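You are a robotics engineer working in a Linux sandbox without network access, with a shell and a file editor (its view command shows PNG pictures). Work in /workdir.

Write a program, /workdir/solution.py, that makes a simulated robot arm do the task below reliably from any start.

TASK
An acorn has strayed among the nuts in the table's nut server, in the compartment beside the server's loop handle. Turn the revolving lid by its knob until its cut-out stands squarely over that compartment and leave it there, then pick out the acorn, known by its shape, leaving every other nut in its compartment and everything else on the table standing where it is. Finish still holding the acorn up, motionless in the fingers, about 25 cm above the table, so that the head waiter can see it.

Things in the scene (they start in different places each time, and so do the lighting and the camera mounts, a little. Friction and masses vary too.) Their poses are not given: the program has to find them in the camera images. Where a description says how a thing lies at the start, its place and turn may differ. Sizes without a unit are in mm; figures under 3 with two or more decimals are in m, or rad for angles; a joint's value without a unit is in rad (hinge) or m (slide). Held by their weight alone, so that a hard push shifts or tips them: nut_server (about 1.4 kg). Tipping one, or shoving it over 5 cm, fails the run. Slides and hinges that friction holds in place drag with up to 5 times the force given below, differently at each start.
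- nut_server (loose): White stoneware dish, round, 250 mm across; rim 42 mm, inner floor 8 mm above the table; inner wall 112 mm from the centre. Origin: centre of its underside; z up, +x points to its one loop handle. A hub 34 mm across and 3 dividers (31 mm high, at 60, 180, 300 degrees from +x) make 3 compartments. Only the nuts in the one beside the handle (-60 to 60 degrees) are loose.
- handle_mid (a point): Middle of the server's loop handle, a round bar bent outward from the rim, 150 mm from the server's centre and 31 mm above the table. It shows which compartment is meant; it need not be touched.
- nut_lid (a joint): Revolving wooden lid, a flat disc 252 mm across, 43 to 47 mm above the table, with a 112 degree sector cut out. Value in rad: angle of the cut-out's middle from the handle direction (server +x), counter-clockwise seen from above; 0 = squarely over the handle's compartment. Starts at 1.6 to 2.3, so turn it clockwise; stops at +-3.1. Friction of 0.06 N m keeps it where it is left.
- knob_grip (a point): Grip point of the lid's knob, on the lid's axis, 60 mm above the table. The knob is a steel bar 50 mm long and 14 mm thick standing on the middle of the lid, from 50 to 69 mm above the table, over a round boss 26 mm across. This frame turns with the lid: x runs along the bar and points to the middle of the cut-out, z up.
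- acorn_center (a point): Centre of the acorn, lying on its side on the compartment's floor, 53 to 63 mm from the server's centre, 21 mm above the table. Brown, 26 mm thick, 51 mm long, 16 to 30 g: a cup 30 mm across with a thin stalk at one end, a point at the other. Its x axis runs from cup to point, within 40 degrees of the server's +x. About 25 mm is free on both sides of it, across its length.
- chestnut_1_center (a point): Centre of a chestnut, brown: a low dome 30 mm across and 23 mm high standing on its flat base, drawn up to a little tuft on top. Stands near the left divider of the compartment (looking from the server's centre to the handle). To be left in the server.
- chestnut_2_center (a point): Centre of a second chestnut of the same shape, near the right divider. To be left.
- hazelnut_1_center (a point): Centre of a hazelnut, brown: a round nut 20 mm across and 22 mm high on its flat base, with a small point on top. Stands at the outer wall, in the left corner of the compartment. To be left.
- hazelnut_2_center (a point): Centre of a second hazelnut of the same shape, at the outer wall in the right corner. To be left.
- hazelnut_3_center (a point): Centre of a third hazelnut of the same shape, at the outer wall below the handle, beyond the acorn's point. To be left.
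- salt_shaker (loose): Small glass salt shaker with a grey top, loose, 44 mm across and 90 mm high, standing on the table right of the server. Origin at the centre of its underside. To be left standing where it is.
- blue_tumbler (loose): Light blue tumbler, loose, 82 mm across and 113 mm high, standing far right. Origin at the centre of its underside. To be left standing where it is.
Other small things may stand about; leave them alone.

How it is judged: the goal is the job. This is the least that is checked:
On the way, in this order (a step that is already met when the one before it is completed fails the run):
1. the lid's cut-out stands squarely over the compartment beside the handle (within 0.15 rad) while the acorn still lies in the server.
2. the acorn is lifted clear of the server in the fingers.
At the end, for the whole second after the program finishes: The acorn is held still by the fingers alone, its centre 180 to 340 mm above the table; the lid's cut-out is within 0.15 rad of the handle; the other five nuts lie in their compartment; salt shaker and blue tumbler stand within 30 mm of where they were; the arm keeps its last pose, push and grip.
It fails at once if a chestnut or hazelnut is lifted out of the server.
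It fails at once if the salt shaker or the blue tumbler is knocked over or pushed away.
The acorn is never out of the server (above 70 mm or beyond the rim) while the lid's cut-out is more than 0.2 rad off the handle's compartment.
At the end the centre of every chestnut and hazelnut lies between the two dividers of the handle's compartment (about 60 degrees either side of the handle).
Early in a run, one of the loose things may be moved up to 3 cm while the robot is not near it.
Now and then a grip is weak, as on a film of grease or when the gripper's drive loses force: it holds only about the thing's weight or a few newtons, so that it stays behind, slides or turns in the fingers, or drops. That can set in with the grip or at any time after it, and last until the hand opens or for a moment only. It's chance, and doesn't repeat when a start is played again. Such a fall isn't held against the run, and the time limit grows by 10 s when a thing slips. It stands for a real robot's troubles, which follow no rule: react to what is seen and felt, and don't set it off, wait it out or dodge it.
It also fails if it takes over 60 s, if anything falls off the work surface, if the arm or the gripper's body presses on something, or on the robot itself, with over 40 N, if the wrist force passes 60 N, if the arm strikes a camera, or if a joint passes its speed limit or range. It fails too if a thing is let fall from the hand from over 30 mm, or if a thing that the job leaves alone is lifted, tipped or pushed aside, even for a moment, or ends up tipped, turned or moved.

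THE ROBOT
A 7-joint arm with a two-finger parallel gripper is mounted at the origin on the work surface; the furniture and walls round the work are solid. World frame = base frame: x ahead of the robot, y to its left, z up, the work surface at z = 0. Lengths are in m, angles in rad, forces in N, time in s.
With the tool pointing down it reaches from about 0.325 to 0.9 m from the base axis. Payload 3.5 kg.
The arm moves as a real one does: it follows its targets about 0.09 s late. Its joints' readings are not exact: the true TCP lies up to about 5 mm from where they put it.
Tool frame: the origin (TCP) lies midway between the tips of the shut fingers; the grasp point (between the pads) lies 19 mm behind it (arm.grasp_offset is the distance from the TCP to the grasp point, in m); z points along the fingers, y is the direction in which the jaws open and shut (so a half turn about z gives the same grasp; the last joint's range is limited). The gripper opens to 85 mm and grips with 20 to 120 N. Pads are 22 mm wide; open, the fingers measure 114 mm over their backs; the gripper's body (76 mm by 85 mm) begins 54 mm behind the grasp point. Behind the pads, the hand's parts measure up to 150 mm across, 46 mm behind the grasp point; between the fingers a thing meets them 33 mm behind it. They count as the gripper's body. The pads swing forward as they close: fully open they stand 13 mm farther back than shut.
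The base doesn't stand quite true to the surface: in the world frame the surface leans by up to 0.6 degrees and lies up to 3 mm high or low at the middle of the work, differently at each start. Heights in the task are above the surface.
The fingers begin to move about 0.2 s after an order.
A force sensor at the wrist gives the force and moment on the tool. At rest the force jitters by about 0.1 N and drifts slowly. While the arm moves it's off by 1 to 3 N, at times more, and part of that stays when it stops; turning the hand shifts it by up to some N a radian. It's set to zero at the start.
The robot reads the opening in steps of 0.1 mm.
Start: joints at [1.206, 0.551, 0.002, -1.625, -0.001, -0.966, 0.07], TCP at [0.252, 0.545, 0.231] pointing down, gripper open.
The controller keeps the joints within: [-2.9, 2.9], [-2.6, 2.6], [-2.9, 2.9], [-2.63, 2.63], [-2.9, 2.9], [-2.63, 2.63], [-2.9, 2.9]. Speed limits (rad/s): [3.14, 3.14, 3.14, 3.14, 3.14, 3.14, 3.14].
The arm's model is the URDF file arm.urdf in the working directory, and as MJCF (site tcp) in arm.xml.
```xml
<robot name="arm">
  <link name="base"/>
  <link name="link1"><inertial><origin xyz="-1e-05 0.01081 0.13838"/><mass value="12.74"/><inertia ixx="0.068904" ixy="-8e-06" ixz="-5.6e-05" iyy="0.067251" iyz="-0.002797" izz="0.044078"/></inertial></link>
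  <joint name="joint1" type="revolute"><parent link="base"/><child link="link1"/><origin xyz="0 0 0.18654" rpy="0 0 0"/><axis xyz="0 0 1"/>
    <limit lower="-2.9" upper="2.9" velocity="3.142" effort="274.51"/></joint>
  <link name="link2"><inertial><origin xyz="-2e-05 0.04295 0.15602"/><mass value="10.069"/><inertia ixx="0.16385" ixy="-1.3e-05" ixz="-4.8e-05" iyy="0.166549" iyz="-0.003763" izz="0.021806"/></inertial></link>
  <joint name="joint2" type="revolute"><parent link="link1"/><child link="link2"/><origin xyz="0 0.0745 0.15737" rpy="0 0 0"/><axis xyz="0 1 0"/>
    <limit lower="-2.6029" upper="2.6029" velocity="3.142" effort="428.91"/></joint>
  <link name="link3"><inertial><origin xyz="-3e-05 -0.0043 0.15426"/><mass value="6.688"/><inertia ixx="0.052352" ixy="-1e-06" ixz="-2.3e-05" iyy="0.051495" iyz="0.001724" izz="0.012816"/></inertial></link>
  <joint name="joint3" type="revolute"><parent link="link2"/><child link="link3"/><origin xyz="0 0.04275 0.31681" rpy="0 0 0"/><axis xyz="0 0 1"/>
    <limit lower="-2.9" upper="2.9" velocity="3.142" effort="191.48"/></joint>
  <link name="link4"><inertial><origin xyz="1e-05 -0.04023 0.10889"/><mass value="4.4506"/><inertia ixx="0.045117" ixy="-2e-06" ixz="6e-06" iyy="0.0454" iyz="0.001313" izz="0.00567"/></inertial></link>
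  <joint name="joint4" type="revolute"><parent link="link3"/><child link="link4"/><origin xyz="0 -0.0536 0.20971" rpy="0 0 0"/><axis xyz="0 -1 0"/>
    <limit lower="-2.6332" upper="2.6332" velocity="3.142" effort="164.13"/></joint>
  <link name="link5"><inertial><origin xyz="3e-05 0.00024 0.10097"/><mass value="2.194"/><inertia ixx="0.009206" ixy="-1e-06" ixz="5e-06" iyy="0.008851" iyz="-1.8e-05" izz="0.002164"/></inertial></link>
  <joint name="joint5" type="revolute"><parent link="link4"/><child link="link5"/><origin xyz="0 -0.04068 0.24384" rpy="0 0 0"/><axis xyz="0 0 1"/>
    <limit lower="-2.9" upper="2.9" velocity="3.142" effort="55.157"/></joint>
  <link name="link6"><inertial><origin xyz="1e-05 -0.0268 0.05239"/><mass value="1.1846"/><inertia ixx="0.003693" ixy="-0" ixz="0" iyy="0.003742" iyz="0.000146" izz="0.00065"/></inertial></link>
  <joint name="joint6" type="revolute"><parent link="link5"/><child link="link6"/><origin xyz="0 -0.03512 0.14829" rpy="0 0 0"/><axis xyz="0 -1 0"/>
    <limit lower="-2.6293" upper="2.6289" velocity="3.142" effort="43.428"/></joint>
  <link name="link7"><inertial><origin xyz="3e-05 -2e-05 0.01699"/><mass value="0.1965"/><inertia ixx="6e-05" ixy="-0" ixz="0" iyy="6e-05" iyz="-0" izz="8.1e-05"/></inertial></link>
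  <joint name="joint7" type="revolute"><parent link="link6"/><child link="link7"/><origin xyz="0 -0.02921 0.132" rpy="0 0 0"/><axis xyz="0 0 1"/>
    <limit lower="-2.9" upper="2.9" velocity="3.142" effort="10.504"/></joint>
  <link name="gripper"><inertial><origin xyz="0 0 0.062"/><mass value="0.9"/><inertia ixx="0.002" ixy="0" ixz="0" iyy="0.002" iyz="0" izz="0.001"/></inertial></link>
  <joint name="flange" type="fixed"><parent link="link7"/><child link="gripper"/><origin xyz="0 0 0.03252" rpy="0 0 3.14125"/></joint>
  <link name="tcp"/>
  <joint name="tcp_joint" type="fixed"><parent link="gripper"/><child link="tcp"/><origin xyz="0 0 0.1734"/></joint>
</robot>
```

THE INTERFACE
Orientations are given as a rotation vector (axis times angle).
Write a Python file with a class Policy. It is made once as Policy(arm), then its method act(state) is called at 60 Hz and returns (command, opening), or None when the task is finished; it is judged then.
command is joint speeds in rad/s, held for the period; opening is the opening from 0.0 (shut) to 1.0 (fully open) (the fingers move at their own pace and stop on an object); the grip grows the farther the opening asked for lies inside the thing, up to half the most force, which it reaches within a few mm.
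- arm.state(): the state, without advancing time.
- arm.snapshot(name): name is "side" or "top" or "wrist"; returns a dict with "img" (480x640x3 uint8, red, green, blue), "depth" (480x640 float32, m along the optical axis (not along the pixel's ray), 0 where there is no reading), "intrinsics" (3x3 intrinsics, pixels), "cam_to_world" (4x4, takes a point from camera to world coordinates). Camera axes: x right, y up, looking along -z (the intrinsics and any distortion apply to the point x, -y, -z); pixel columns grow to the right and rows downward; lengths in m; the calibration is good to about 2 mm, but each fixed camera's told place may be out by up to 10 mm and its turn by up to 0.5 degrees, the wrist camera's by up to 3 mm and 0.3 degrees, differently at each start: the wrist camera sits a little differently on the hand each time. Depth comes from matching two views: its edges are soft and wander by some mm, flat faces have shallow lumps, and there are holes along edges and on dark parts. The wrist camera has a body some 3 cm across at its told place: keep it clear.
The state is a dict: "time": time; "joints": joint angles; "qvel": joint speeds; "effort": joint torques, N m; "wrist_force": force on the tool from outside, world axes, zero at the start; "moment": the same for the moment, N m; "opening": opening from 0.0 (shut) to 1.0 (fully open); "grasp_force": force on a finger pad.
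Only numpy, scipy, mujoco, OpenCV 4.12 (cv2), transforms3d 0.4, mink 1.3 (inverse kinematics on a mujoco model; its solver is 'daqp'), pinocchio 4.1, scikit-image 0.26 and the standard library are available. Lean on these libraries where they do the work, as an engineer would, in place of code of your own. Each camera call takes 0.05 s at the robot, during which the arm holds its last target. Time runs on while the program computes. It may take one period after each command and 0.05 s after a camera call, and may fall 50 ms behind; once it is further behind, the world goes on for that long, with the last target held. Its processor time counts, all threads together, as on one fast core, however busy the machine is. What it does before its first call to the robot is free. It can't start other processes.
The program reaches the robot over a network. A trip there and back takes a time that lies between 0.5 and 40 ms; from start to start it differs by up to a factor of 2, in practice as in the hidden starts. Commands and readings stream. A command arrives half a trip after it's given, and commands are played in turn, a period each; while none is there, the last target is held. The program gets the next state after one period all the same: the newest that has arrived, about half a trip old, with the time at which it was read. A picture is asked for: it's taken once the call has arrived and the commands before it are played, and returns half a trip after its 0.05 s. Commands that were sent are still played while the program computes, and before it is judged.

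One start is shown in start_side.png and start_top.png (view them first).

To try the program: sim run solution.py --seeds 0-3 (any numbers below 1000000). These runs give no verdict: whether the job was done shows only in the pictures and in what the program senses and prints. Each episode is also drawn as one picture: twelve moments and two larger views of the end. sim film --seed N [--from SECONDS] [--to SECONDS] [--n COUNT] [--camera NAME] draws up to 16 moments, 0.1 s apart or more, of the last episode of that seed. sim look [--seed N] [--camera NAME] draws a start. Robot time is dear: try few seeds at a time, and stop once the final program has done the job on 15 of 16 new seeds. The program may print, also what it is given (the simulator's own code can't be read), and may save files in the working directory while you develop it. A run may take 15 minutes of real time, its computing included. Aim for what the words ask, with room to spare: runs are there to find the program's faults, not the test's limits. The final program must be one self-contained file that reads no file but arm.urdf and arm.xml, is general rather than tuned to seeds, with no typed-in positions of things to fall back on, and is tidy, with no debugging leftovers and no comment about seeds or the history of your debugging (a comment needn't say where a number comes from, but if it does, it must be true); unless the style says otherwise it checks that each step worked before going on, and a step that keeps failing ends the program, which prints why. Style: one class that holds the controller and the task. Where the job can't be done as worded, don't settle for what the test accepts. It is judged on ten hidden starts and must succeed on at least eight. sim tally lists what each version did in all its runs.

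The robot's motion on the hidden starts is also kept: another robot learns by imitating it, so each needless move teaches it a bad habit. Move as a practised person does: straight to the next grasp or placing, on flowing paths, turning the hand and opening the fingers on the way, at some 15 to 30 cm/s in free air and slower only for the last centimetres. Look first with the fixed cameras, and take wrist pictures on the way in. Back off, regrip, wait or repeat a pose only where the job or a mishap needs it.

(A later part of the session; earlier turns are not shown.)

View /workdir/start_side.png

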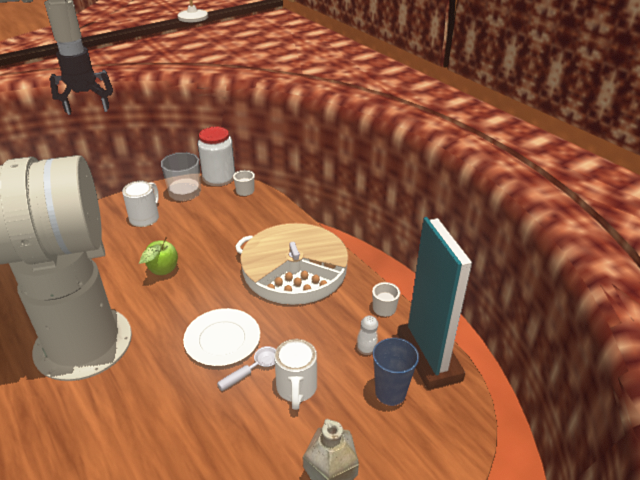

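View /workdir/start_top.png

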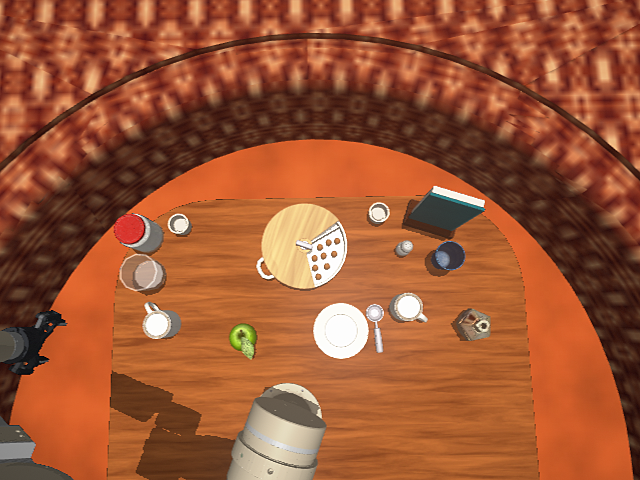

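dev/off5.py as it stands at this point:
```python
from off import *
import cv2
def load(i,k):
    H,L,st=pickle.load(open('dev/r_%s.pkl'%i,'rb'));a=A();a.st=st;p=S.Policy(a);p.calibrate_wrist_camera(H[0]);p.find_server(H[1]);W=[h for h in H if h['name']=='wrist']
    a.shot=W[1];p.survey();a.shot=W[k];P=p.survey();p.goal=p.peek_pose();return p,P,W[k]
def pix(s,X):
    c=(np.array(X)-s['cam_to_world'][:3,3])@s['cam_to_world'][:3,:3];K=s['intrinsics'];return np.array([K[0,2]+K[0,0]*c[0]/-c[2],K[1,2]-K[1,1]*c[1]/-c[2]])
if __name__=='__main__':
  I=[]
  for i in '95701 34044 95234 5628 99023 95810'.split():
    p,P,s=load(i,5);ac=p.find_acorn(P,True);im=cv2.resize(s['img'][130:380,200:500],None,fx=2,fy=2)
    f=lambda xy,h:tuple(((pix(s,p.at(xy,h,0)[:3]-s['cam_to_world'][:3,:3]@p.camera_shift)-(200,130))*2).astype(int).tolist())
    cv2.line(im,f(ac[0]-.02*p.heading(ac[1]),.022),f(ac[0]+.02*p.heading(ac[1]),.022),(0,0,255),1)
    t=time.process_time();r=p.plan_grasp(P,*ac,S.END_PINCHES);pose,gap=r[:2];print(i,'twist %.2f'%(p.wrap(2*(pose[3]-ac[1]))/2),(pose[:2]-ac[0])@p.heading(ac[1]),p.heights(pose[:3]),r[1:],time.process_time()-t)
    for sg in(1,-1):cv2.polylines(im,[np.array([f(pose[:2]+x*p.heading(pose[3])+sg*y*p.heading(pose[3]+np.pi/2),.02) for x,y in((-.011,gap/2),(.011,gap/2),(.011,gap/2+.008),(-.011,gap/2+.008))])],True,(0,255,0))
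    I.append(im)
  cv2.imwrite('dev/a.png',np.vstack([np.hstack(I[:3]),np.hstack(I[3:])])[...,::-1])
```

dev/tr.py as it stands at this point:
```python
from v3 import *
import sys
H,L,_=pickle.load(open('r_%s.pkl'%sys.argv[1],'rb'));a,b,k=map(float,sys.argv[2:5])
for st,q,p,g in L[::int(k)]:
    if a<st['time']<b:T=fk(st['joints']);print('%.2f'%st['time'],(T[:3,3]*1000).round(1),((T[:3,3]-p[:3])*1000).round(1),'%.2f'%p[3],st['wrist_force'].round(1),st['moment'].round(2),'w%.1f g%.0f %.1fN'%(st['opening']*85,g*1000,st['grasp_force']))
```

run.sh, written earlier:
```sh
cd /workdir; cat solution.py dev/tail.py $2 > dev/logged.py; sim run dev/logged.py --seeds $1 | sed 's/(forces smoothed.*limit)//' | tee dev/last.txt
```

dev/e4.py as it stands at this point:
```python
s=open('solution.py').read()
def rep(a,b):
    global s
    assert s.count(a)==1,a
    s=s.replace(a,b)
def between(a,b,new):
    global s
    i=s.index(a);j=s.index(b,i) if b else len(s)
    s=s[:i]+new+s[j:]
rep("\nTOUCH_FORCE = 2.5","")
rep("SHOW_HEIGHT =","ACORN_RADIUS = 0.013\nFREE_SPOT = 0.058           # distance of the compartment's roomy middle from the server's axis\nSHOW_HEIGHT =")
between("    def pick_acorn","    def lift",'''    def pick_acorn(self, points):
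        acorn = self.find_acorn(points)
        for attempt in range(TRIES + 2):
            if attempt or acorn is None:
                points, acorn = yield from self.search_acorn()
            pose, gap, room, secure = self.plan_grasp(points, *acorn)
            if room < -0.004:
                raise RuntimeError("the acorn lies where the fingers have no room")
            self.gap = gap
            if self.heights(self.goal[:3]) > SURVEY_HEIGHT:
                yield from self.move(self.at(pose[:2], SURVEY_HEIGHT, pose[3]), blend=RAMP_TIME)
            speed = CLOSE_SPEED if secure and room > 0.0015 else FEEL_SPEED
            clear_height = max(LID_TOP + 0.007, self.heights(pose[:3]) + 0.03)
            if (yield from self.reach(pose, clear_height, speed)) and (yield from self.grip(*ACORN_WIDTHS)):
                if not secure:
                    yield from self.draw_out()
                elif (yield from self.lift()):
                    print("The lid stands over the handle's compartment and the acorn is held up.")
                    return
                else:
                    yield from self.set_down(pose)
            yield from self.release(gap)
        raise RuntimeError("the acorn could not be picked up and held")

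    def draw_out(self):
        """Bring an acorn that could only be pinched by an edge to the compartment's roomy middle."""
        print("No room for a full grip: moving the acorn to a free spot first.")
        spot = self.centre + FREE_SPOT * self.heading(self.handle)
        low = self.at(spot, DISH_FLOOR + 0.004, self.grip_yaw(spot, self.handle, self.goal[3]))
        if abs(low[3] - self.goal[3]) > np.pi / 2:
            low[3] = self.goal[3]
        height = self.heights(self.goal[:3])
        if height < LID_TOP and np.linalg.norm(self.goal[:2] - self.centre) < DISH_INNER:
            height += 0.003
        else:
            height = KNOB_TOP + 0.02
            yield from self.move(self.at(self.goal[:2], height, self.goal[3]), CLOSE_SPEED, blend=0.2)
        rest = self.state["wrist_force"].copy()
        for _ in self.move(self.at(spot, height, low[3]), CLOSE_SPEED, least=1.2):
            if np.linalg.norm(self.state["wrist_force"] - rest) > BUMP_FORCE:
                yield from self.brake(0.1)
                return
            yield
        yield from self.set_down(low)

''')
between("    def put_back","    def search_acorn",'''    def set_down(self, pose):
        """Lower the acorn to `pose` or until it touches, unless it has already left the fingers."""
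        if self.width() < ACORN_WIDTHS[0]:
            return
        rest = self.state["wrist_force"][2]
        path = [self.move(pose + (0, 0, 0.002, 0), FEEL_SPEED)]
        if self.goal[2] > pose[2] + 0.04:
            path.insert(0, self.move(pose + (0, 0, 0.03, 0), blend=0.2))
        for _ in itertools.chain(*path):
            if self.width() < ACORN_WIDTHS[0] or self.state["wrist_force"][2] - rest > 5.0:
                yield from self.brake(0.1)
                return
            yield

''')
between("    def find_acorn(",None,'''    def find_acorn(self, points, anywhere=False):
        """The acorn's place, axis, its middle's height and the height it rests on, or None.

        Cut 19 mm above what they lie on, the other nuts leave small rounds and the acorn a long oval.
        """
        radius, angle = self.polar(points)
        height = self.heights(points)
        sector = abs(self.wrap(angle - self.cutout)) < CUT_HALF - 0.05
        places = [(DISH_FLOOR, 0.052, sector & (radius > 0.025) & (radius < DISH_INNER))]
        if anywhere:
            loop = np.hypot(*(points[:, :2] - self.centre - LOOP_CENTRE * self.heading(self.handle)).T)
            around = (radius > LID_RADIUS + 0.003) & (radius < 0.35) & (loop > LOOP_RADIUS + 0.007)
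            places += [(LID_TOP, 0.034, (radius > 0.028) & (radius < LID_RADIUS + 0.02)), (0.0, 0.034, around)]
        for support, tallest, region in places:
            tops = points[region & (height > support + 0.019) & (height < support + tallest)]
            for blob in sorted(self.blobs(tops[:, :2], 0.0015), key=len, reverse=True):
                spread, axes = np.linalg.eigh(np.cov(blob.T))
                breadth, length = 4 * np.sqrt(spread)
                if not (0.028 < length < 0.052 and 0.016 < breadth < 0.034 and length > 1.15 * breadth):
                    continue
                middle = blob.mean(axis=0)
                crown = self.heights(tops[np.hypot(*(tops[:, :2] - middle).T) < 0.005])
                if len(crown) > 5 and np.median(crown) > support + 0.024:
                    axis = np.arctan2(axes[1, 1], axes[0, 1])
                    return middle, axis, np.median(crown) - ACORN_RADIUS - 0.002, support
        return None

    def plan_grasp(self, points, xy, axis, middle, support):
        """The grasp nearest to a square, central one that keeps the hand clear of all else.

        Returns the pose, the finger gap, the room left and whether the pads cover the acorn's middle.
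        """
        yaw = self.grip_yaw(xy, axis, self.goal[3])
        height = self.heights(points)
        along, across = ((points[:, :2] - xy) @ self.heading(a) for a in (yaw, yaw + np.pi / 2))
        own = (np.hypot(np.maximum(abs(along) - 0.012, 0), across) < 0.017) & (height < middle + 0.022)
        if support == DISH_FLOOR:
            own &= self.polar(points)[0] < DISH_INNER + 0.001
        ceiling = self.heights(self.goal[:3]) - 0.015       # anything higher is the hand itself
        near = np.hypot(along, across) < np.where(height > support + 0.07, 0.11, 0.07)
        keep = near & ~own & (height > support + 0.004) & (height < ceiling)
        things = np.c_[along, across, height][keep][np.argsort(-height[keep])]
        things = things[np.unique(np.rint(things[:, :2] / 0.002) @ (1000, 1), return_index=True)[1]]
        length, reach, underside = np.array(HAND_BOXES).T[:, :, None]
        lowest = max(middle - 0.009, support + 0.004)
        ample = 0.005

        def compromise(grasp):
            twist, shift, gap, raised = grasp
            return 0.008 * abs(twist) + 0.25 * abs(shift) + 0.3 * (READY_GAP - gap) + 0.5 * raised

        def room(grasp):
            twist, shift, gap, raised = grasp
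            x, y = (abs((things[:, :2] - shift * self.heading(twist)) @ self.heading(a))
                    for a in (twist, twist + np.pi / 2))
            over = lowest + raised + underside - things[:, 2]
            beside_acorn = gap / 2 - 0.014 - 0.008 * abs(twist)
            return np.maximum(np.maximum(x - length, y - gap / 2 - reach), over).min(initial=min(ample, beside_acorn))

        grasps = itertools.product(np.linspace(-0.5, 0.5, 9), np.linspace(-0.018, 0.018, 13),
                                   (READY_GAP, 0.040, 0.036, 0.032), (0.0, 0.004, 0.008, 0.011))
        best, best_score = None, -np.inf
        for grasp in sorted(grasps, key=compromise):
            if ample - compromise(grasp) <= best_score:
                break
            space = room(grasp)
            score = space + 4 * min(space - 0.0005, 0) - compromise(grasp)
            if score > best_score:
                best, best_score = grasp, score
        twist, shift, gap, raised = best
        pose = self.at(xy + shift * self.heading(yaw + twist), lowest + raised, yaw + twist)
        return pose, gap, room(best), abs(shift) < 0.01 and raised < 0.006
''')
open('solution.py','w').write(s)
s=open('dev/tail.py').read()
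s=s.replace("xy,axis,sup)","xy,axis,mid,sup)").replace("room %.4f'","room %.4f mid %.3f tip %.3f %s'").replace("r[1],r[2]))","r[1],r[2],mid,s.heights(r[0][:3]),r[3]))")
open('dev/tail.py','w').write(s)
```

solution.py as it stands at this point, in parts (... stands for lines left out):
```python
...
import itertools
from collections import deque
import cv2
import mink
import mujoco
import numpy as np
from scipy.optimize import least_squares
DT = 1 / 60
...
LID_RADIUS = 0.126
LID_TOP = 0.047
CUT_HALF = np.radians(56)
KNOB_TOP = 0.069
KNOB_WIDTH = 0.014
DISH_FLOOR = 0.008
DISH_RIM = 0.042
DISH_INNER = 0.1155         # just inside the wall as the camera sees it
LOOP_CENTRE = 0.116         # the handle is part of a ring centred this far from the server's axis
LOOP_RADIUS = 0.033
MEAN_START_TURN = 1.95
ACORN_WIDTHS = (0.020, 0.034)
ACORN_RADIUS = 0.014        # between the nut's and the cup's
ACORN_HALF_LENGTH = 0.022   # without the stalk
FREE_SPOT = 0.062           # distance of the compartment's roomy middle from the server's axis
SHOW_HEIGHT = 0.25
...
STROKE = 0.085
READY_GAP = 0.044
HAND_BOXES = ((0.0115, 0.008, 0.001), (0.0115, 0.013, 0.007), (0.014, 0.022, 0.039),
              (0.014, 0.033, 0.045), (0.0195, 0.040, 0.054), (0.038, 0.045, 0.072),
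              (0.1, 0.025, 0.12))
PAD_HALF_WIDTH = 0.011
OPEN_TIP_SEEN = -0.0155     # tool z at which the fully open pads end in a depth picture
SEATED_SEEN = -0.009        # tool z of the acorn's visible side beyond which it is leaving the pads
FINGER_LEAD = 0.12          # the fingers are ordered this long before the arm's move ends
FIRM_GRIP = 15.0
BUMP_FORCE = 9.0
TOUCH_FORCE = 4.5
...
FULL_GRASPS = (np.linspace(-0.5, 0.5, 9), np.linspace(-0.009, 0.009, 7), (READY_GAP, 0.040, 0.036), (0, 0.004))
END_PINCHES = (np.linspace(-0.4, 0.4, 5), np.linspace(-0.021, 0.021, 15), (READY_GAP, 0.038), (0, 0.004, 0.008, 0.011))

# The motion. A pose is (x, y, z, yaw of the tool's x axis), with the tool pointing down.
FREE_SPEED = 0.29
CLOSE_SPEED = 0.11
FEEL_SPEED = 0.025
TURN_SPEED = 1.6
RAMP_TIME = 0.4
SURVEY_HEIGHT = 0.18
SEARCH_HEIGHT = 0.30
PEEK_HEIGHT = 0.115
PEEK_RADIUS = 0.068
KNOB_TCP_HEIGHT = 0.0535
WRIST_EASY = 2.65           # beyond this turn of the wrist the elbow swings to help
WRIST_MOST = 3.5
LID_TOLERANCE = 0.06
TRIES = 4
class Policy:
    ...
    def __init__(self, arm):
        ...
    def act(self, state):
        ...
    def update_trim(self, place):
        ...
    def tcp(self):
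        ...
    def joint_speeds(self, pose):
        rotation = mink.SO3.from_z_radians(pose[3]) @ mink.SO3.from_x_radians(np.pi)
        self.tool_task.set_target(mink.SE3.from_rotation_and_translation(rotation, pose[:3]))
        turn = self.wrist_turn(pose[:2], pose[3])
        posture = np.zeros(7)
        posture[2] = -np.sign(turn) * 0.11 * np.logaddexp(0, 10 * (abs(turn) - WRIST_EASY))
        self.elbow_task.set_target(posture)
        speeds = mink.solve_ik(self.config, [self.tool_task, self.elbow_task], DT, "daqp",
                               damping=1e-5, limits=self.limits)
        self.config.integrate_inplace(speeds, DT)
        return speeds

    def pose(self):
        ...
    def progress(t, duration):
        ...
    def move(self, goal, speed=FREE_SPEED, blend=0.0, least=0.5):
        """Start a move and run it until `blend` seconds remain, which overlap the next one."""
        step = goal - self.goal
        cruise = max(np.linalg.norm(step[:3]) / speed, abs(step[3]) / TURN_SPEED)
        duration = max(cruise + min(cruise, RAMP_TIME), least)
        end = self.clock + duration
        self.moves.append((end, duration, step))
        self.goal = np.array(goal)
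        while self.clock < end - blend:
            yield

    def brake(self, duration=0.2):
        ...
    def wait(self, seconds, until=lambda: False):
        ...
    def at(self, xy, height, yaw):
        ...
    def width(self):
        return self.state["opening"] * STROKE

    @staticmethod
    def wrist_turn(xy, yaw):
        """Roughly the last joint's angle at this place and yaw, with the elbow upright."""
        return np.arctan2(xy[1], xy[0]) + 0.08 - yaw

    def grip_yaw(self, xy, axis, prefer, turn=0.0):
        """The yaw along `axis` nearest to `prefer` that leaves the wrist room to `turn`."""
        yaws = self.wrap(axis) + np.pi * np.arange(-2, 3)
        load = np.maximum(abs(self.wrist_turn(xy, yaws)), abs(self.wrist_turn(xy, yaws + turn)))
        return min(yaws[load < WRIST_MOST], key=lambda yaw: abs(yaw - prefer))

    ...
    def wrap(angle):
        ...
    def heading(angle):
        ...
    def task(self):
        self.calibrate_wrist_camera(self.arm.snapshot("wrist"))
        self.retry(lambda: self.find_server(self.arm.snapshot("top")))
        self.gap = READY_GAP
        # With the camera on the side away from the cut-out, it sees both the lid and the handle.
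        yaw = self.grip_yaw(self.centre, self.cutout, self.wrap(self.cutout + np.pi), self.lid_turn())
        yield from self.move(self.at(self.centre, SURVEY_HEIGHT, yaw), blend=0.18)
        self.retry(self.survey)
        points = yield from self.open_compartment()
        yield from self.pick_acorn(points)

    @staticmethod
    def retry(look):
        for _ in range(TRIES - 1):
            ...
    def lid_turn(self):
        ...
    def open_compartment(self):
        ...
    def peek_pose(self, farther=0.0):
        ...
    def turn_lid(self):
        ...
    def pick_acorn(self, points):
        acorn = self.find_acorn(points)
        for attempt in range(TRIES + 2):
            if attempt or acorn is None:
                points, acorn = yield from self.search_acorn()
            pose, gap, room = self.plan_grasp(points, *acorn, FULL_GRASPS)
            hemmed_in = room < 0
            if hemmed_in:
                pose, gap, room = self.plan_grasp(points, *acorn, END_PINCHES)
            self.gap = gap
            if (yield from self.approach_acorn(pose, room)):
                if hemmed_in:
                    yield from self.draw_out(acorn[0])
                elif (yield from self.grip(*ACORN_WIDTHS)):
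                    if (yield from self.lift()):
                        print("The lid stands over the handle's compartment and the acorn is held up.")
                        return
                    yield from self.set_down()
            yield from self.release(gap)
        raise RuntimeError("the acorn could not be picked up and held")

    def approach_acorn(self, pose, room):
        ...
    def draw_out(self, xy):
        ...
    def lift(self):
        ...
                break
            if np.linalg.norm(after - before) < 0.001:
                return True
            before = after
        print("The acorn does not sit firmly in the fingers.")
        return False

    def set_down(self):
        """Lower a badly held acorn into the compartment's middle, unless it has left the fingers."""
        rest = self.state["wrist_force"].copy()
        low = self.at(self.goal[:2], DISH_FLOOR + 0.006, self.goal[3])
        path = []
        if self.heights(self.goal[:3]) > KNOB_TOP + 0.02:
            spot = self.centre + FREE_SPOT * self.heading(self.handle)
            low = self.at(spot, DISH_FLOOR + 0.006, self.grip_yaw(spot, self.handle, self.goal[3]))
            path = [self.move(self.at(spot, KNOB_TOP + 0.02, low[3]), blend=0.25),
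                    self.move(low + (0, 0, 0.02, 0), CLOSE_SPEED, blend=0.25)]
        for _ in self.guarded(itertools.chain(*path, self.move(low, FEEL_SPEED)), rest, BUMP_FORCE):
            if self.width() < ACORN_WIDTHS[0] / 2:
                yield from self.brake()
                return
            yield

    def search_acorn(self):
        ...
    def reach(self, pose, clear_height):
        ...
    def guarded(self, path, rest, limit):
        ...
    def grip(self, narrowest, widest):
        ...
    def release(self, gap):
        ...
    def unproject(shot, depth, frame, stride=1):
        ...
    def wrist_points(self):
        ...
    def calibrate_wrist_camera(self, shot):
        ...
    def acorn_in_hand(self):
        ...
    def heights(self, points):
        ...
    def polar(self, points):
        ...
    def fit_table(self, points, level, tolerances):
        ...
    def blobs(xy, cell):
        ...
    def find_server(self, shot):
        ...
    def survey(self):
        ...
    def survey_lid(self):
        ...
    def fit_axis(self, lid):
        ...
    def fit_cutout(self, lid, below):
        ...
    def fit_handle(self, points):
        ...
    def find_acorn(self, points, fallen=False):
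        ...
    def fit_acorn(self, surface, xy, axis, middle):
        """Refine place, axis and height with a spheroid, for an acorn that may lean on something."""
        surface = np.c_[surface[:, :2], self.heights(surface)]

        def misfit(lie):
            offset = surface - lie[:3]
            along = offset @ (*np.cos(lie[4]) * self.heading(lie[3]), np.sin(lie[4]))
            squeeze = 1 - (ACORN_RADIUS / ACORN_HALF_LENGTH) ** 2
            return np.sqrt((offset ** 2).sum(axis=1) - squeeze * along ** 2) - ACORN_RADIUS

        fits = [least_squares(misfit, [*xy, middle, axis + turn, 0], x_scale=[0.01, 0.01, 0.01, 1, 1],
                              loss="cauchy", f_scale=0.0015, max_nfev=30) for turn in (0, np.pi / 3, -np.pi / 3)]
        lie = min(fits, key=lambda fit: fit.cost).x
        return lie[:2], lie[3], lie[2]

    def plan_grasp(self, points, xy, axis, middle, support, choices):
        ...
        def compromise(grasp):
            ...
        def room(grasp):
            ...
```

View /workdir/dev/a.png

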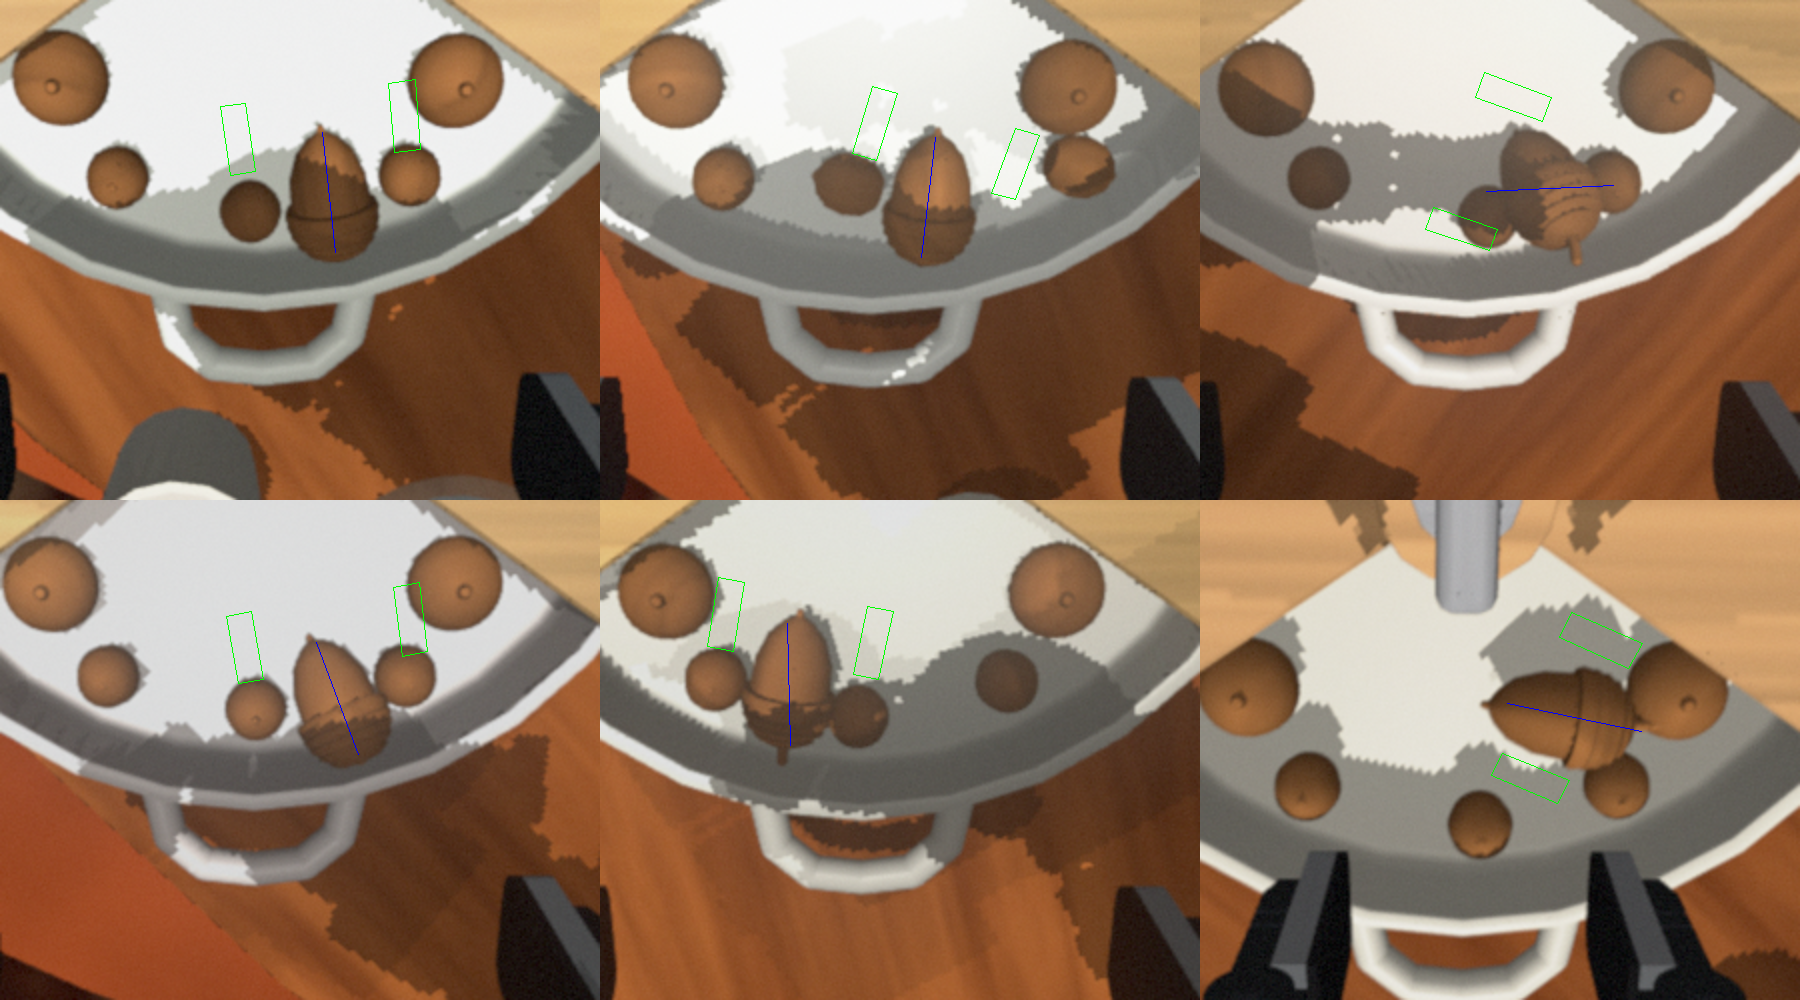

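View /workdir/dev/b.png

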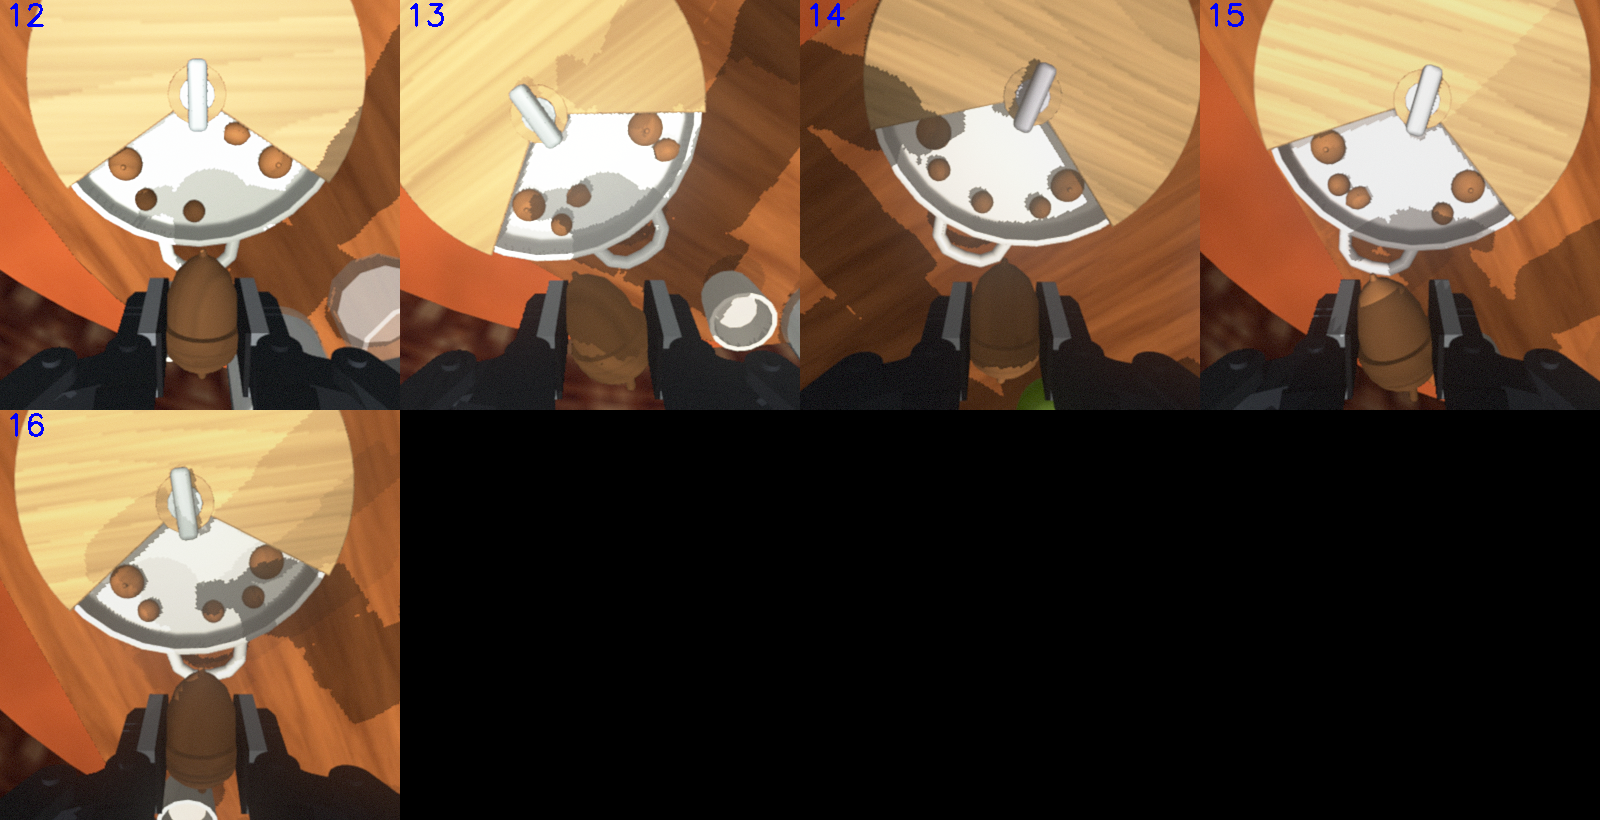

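```bash
cd /workdir; cat dev/ed.py - > dev/e9.py <<'E'
between("        fits = [least_squares(misfit","        lie = min(",'''        starts = itertools.product((axis, axis + np.pi / 2), (-0.5, 0.5))
        fits = [least_squares(misfit, [*xy, middle, *start], x_scale=[0.01, 0.01, 0.01, 1, 1],
                              loss="cauchy", f_scale=0.001, max_nfev=30) for start in starts]
''')
rep('''        turn = self.wrist_turn(pose[:2], pose[3])
        posture = np.zeros(7)
        posture[2] = -np.sign(turn) * 0.11 * np.logaddexp(0, 10 * (abs(turn) - WRIST_EASY))
''','''        posture = np.zeros(7)
        posture[2] = self.elbow_swing(pose)
''')
rep('''    def grip_yaw(''','''    def elbow_swing(self, pose):
        """The third joint's angle that takes over the part of the yaw the wrist has no room for."""
        turn = self.wrist_turn(pose[:2], pose[3])
        return -np.sign(turn) * 0.11 * np.logaddexp(0, 10 * (abs(turn) - WRIST_EASY))

    def grip_yaw(''')
rep('''        cruise = max(np.linalg.norm(step[:3]) / speed, abs(step[3]) / TURN_SPEED)
''','''        swing = self.elbow_swing(goal) - self.elbow_swing(self.goal)
        cruise = max(np.linalg.norm(step[:3]) / speed, abs(step[3]) / TURN_SPEED, abs(swing) / SWING_SPEED)
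''')
rep("RAMP_TIME = 0.4","SWING_SPEED = 0.6\nRAMP_TIME = 0.4")
rep('''blend=0.18)
        self.retry(self.survey)
''','''blend=0.18)
        try:
            self.survey()
        except RuntimeError as reason:
            print(f"Looking again from higher up: {reason}.")
            yield from self.move(self.at(self.centre, SURVEY_HEIGHT + 0.06, yaw))
            self.retry(self.survey)
''')
rep("self.set_down()","self.set_down(pose)")
between("    def set_down","            if self.width() < ACORN_WIDTHS[0] / 2:",'''    def set_down(self, grasp):
        """Lower a badly held acorn, from high up into the compartment's middle, unless it has fallen."""
        if self.width() < ACORN_WIDTHS[0] / 2:
            return
        rest = self.state["wrist_force"].copy()
        low, path = grasp + (0, 0, 0.002, 0), []
        if self.heights(self.goal[:3]) > KNOB_TOP + 0.02:
            spot = self.centre + FREE_SPOT * self.heading(self.handle)
            low = self.at(spot, DISH_FLOOR + 0.006, self.grip_yaw(spot, self.handle, self.goal[3]))
            path.append(self.move(self.at(spot, KNOB_TOP + 0.02, low[3]), blend=0.25))
        if self.goal[2] > low[2] + 0.02:
            path.append(self.move(low + (0, 0, 0.02, 0), CLOSE_SPEED, blend=0.25))
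        for _ in self.guarded(itertools.chain(*path, self.move(low, FEEL_SPEED)), rest, BUMP_FORCE):
''')
open('solution.py','w').write(s)
E
python3 dev/e9.py; python3 dev/off5.py
cat > dev/inj2.py <<'E'

WRIST_EASY=2.1
_L=Policy
class Policy(_L):
    n=0;m=0
    def turn_lid(s):
        s.n+=1
        if s.n==1:s.handle+=.15
        return (yield from super().turn_lid())
    def lift(s):
        s.m+=1
        if s.m>1:return (yield from super().lift())
        s.expected_force=None;lid=s.centre[1]>.04
        xy=s.centre+(.075*s.heading(s.handle+2) if lid else .2*s.heading(s.handle+.1));y=s.goal[3]+.8
        yield from s.move(s.at(s.goal[:2],.1,s.goal[3]));yield from s.move(s.at(xy,.1,y));yield from s.move(s.at(xy,.053 if lid else .006,y),.1)
        yield from s.release(.044);yield from s.move(s.at(xy,.12,y));s.gap=0;yield from s.wait(.6);return False
E
bash dev/run.sh 5-6 dev/inj2.py; cd dev; python3 tr.py 2625 9.3 12 8
```

```text
95701 twist 0.00 -0.02099999999999999 0.019999999999999997 (0.044, np.float64(-5.918503610327294e-05)) 0.04634982500000007
34044 twist -0.20 -0.01764119840114233 0.012 (0.038, np.float64(0.0005856865043674404)) 0.0456979409999998
95234 twist -0.40 -0.019342280874060588 0.025305427396454958 (0.038, np.float64(-0.0006779061109915448)) 0.045257082000000004
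5628 twist -0.20 0.020581398134666074 0.02341552471873551 (0.044, np.float64(-0.00036181038505004454)) 0.05889306399999983
99023 twist -0.20 -0.017641198401142335 0.016 (0.038, np.float64(0.001456971311449614)) 0.06041964600000016
95810 twist -0.20 -0.0029401997335237184 0.012 (0.038, np.float64(0.001152461754359813)) 0.037878928000000034
seed 5: ran (23.35 s, 0.07 s of it while the program computed)
  peaks : {'wrist_N': 7.13, 'joint_speed': 0.51}
  printed:
    t2.26 survey [0.5175 0.0596] cut 2.853 handle 1.208 err 1.645 z -0.0007
     t3.64 grip 0.0124 60.4N True
    t5.89 survey [0.516  0.0595] cut 1.359 handle 1.208 err 0.151 z -0.0011
    The lid is still 0.15 rad off.
     t7.29 grip 0.0124 61.2N True
    t8.69 survey [0.5158 0.0589] cut 1.209 handle 1.198 err 0.012 z -0.0011
     acorn r 0.0579 ang 0.01 axis -0.57 sup 0.008 twist 0.00 shift 0.003 gap 0.044 room 0.0043 mid 0.020 tip 0.012 
     t10.92 grip 0.0233 58.7N True
    t16.80 survey [0.5156 0.0581] cut 1.208 handle 1.198 err 0.010 z -0.0010
     acorn r 0.0757 ang 2.04 axis 0.28 sup 0.047 twist 0.00 shift 0.000 gap 0.044 room 0.0050 mid 0.060 tip 0.051 
     t20.38 grip 0.0236 58.8N True
    The lid stands over the handle's compartment and the acorn is held up.
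     end 0.0247 21.4N q7 1.87 q3 -0.01 id 2625
seed 6: ran (22.12 s)
  peaks : {'wrist_N': 11.41, 'joint_speed': 0.51}
  printed:
    t2.46 survey [ 0.4865 -0.0228] cut -2.630 handle 1.363 err 2.290 z 0.0022
     t3.89 grip 0.0124 61.5N True
    t6.54 survey [ 0.4866 -0.0232] cut 1.520 handle 1.363 err 0.157 z 0.0019
    The lid is still 0.16 rad off.
     t7.92 grip 0.0124 61.8N True
    t9.32 survey [ 0.4869 -0.0232] cut 1.365 handle 1.363 err 0.002 z 0.0019
     acorn r 0.0586 ang 0.07 axis 0.21 sup 0.008 twist 0.00 shift 0.000 gap 0.044 room 0.0043 mid 0.020 tip 0.012 
     t10.80 grip 0.0236 59.0N True
    t16.82 survey [ 0.4869 -0.023 ] cut 1.364 handle 1.363 err 0.001 z 0.0019
     acorn r 0.2006 ang 0.10 axis 0.89 sup 0.000 twist 0.00 shift 0.000 gap 0.044 room 0.0050 mid 0.012 tip 0.004 
     t19.02 grip 0.0238 59.4N True
    The lid stands over the handle's compartment and the acorn is held up.
     end 0.0248 19.9N q7 1.30 q3 -0.00 id 18317
seed 5 drawn, picture: /workdir/pics/film_52_5.png
seed 6 drawn, picture: /workdir/pics/film_52_6.png
2 run
9.33 [539.6 120.9  95.7] [-0.   1.2  5.9] -2.17 [ 0.6 -0.1  0.5] [-0.04 -0.02 -0.03] w44.0 g44 0.0N
9.47 [539.3 120.2  87. ] [-0.1  1.6  5.5] -2.24 [ 0.  -0.5 -0.4] [-0.06  0.01 -0.04] w44.0 g44 0.0N
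9.60 [539.2 119.1  78.6] [0.1 1.6 5.3] -2.32 [ 0.2 -1.2  0.7] [-0.05  0.   -0.03] w44.0 g44 0.0N
9.73 [539.1 118.   70.2] [0.1 1.6 5.1] -2.40 [ 0.7 -0.5  0.4] [-0.05 -0.01 -0.02] w44.0 g44 0.0N
9.87 [538.9 116.8  61.7] [0.1 1.5 4. ] -2.47 [-0.  -0.5  0.3] [-0.05  0.01 -0.04] w44.0 g44 0.0N
10.00 [538.5 115.6  53.8] [-0.2  0.7  2.4] -2.50 [-0.2 -0.7  0.2] [-0.07 -0.   -0.02] w44.0 g44 0.0N
10.13 [538.7 115.   46.9] [0.  0.2 5.8] -2.51 [ 0.3 -0.3  0.5] [-0.05 -0.   -0.01] w44.0 g44 0.0N
10.27 [538.7 115.7  37.2] [ 0.1  0.9 10.4] -2.51 [-0.2 -1.  -0. ] [-0.06  0.   -0.02] w44.0 g44 0.0N
10.40 [539.  115.6  23.6] [0.3 0.8 8. ] -2.51 [-0.3 -0.5 -0.1] [-0.05  0.01 -0.02] w44.0 g44 0.0N
10.53 [538.5 113.9  13.5] [-0.1 -0.9  1.9] -2.51 [ 0.2 -0.6 -0.3] [-0.07 -0.01 -0.01] w44.0 g0 0.0N
10.67 [539.  114.5  11.6] [ 0.4 -0.3  0.1] -2.51 [ 0.  -0.3 -0.2] [-0.04 -0.   -0.03] w44.0 g0 0.0N
10.80 [539.6 114.1  12.1] [ 0.9 -0.7  0.7] -2.51 [ 0.1 -1.   0.4] [-0.    0.04 -0.03] w30.7 g0 0.4N
10.93 [539.8 114.4  12.4] [ 1.1 -0.4  0.9] -2.51 [-0.1 -0.8  2.5] [-0.09  0.02 -0.02] w23.3 g0 58.8N
11.07 [539.5 114.8  12.5] [ 0.8 -0.  -9.2] -2.51 [ 0.7 -0.5 -0.5] [-0.07 -0.03 -0.03] w23.3 g0 58.7N
11.20 [536.6 114.1  25.4] [ -2.   -0.7 -29. ] -2.51 [-0.  -0.7 -2. ] [-0.07  0.02 -0.02] w23.3 g0 58.8N
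11.33 [537.9 114.4  62.6] [ -0.8  -0.4 -25.3] -2.51 [ 0.  -1.  -0.3] [-0.06  0.03 -0.03] w23.3 g0 58.8N
11.47 [540.5 115.   96.2] [ 1.8  0.2 -3. ] -2.51 [-0.2 -0.5  2. ] [-0.05  0.   -0.03] w23.3 g0 58.8N
11.60 [539.6 115.2 102.4] [1.2 0.5 3. ] -2.51 [ 0.1 -0.1  0.2] [-0.04  0.01 -0.02] w23.3 g0 58.8N
11.73 [536.4 114.2  98. ] [ 1.3  1.6 -1.4] -2.48 [-0.  -0.6 -0.3] [-0.06  0.   -0.03] w23.3 g0 58.8N
11.87 [531.6 111.3  95.9] [ 4.7  3.7 -3.4] -2.41 [ 0.4 -1.  -0.4] [-0.05 -0.01 -0.03] w23.3 g0 58.8N
```

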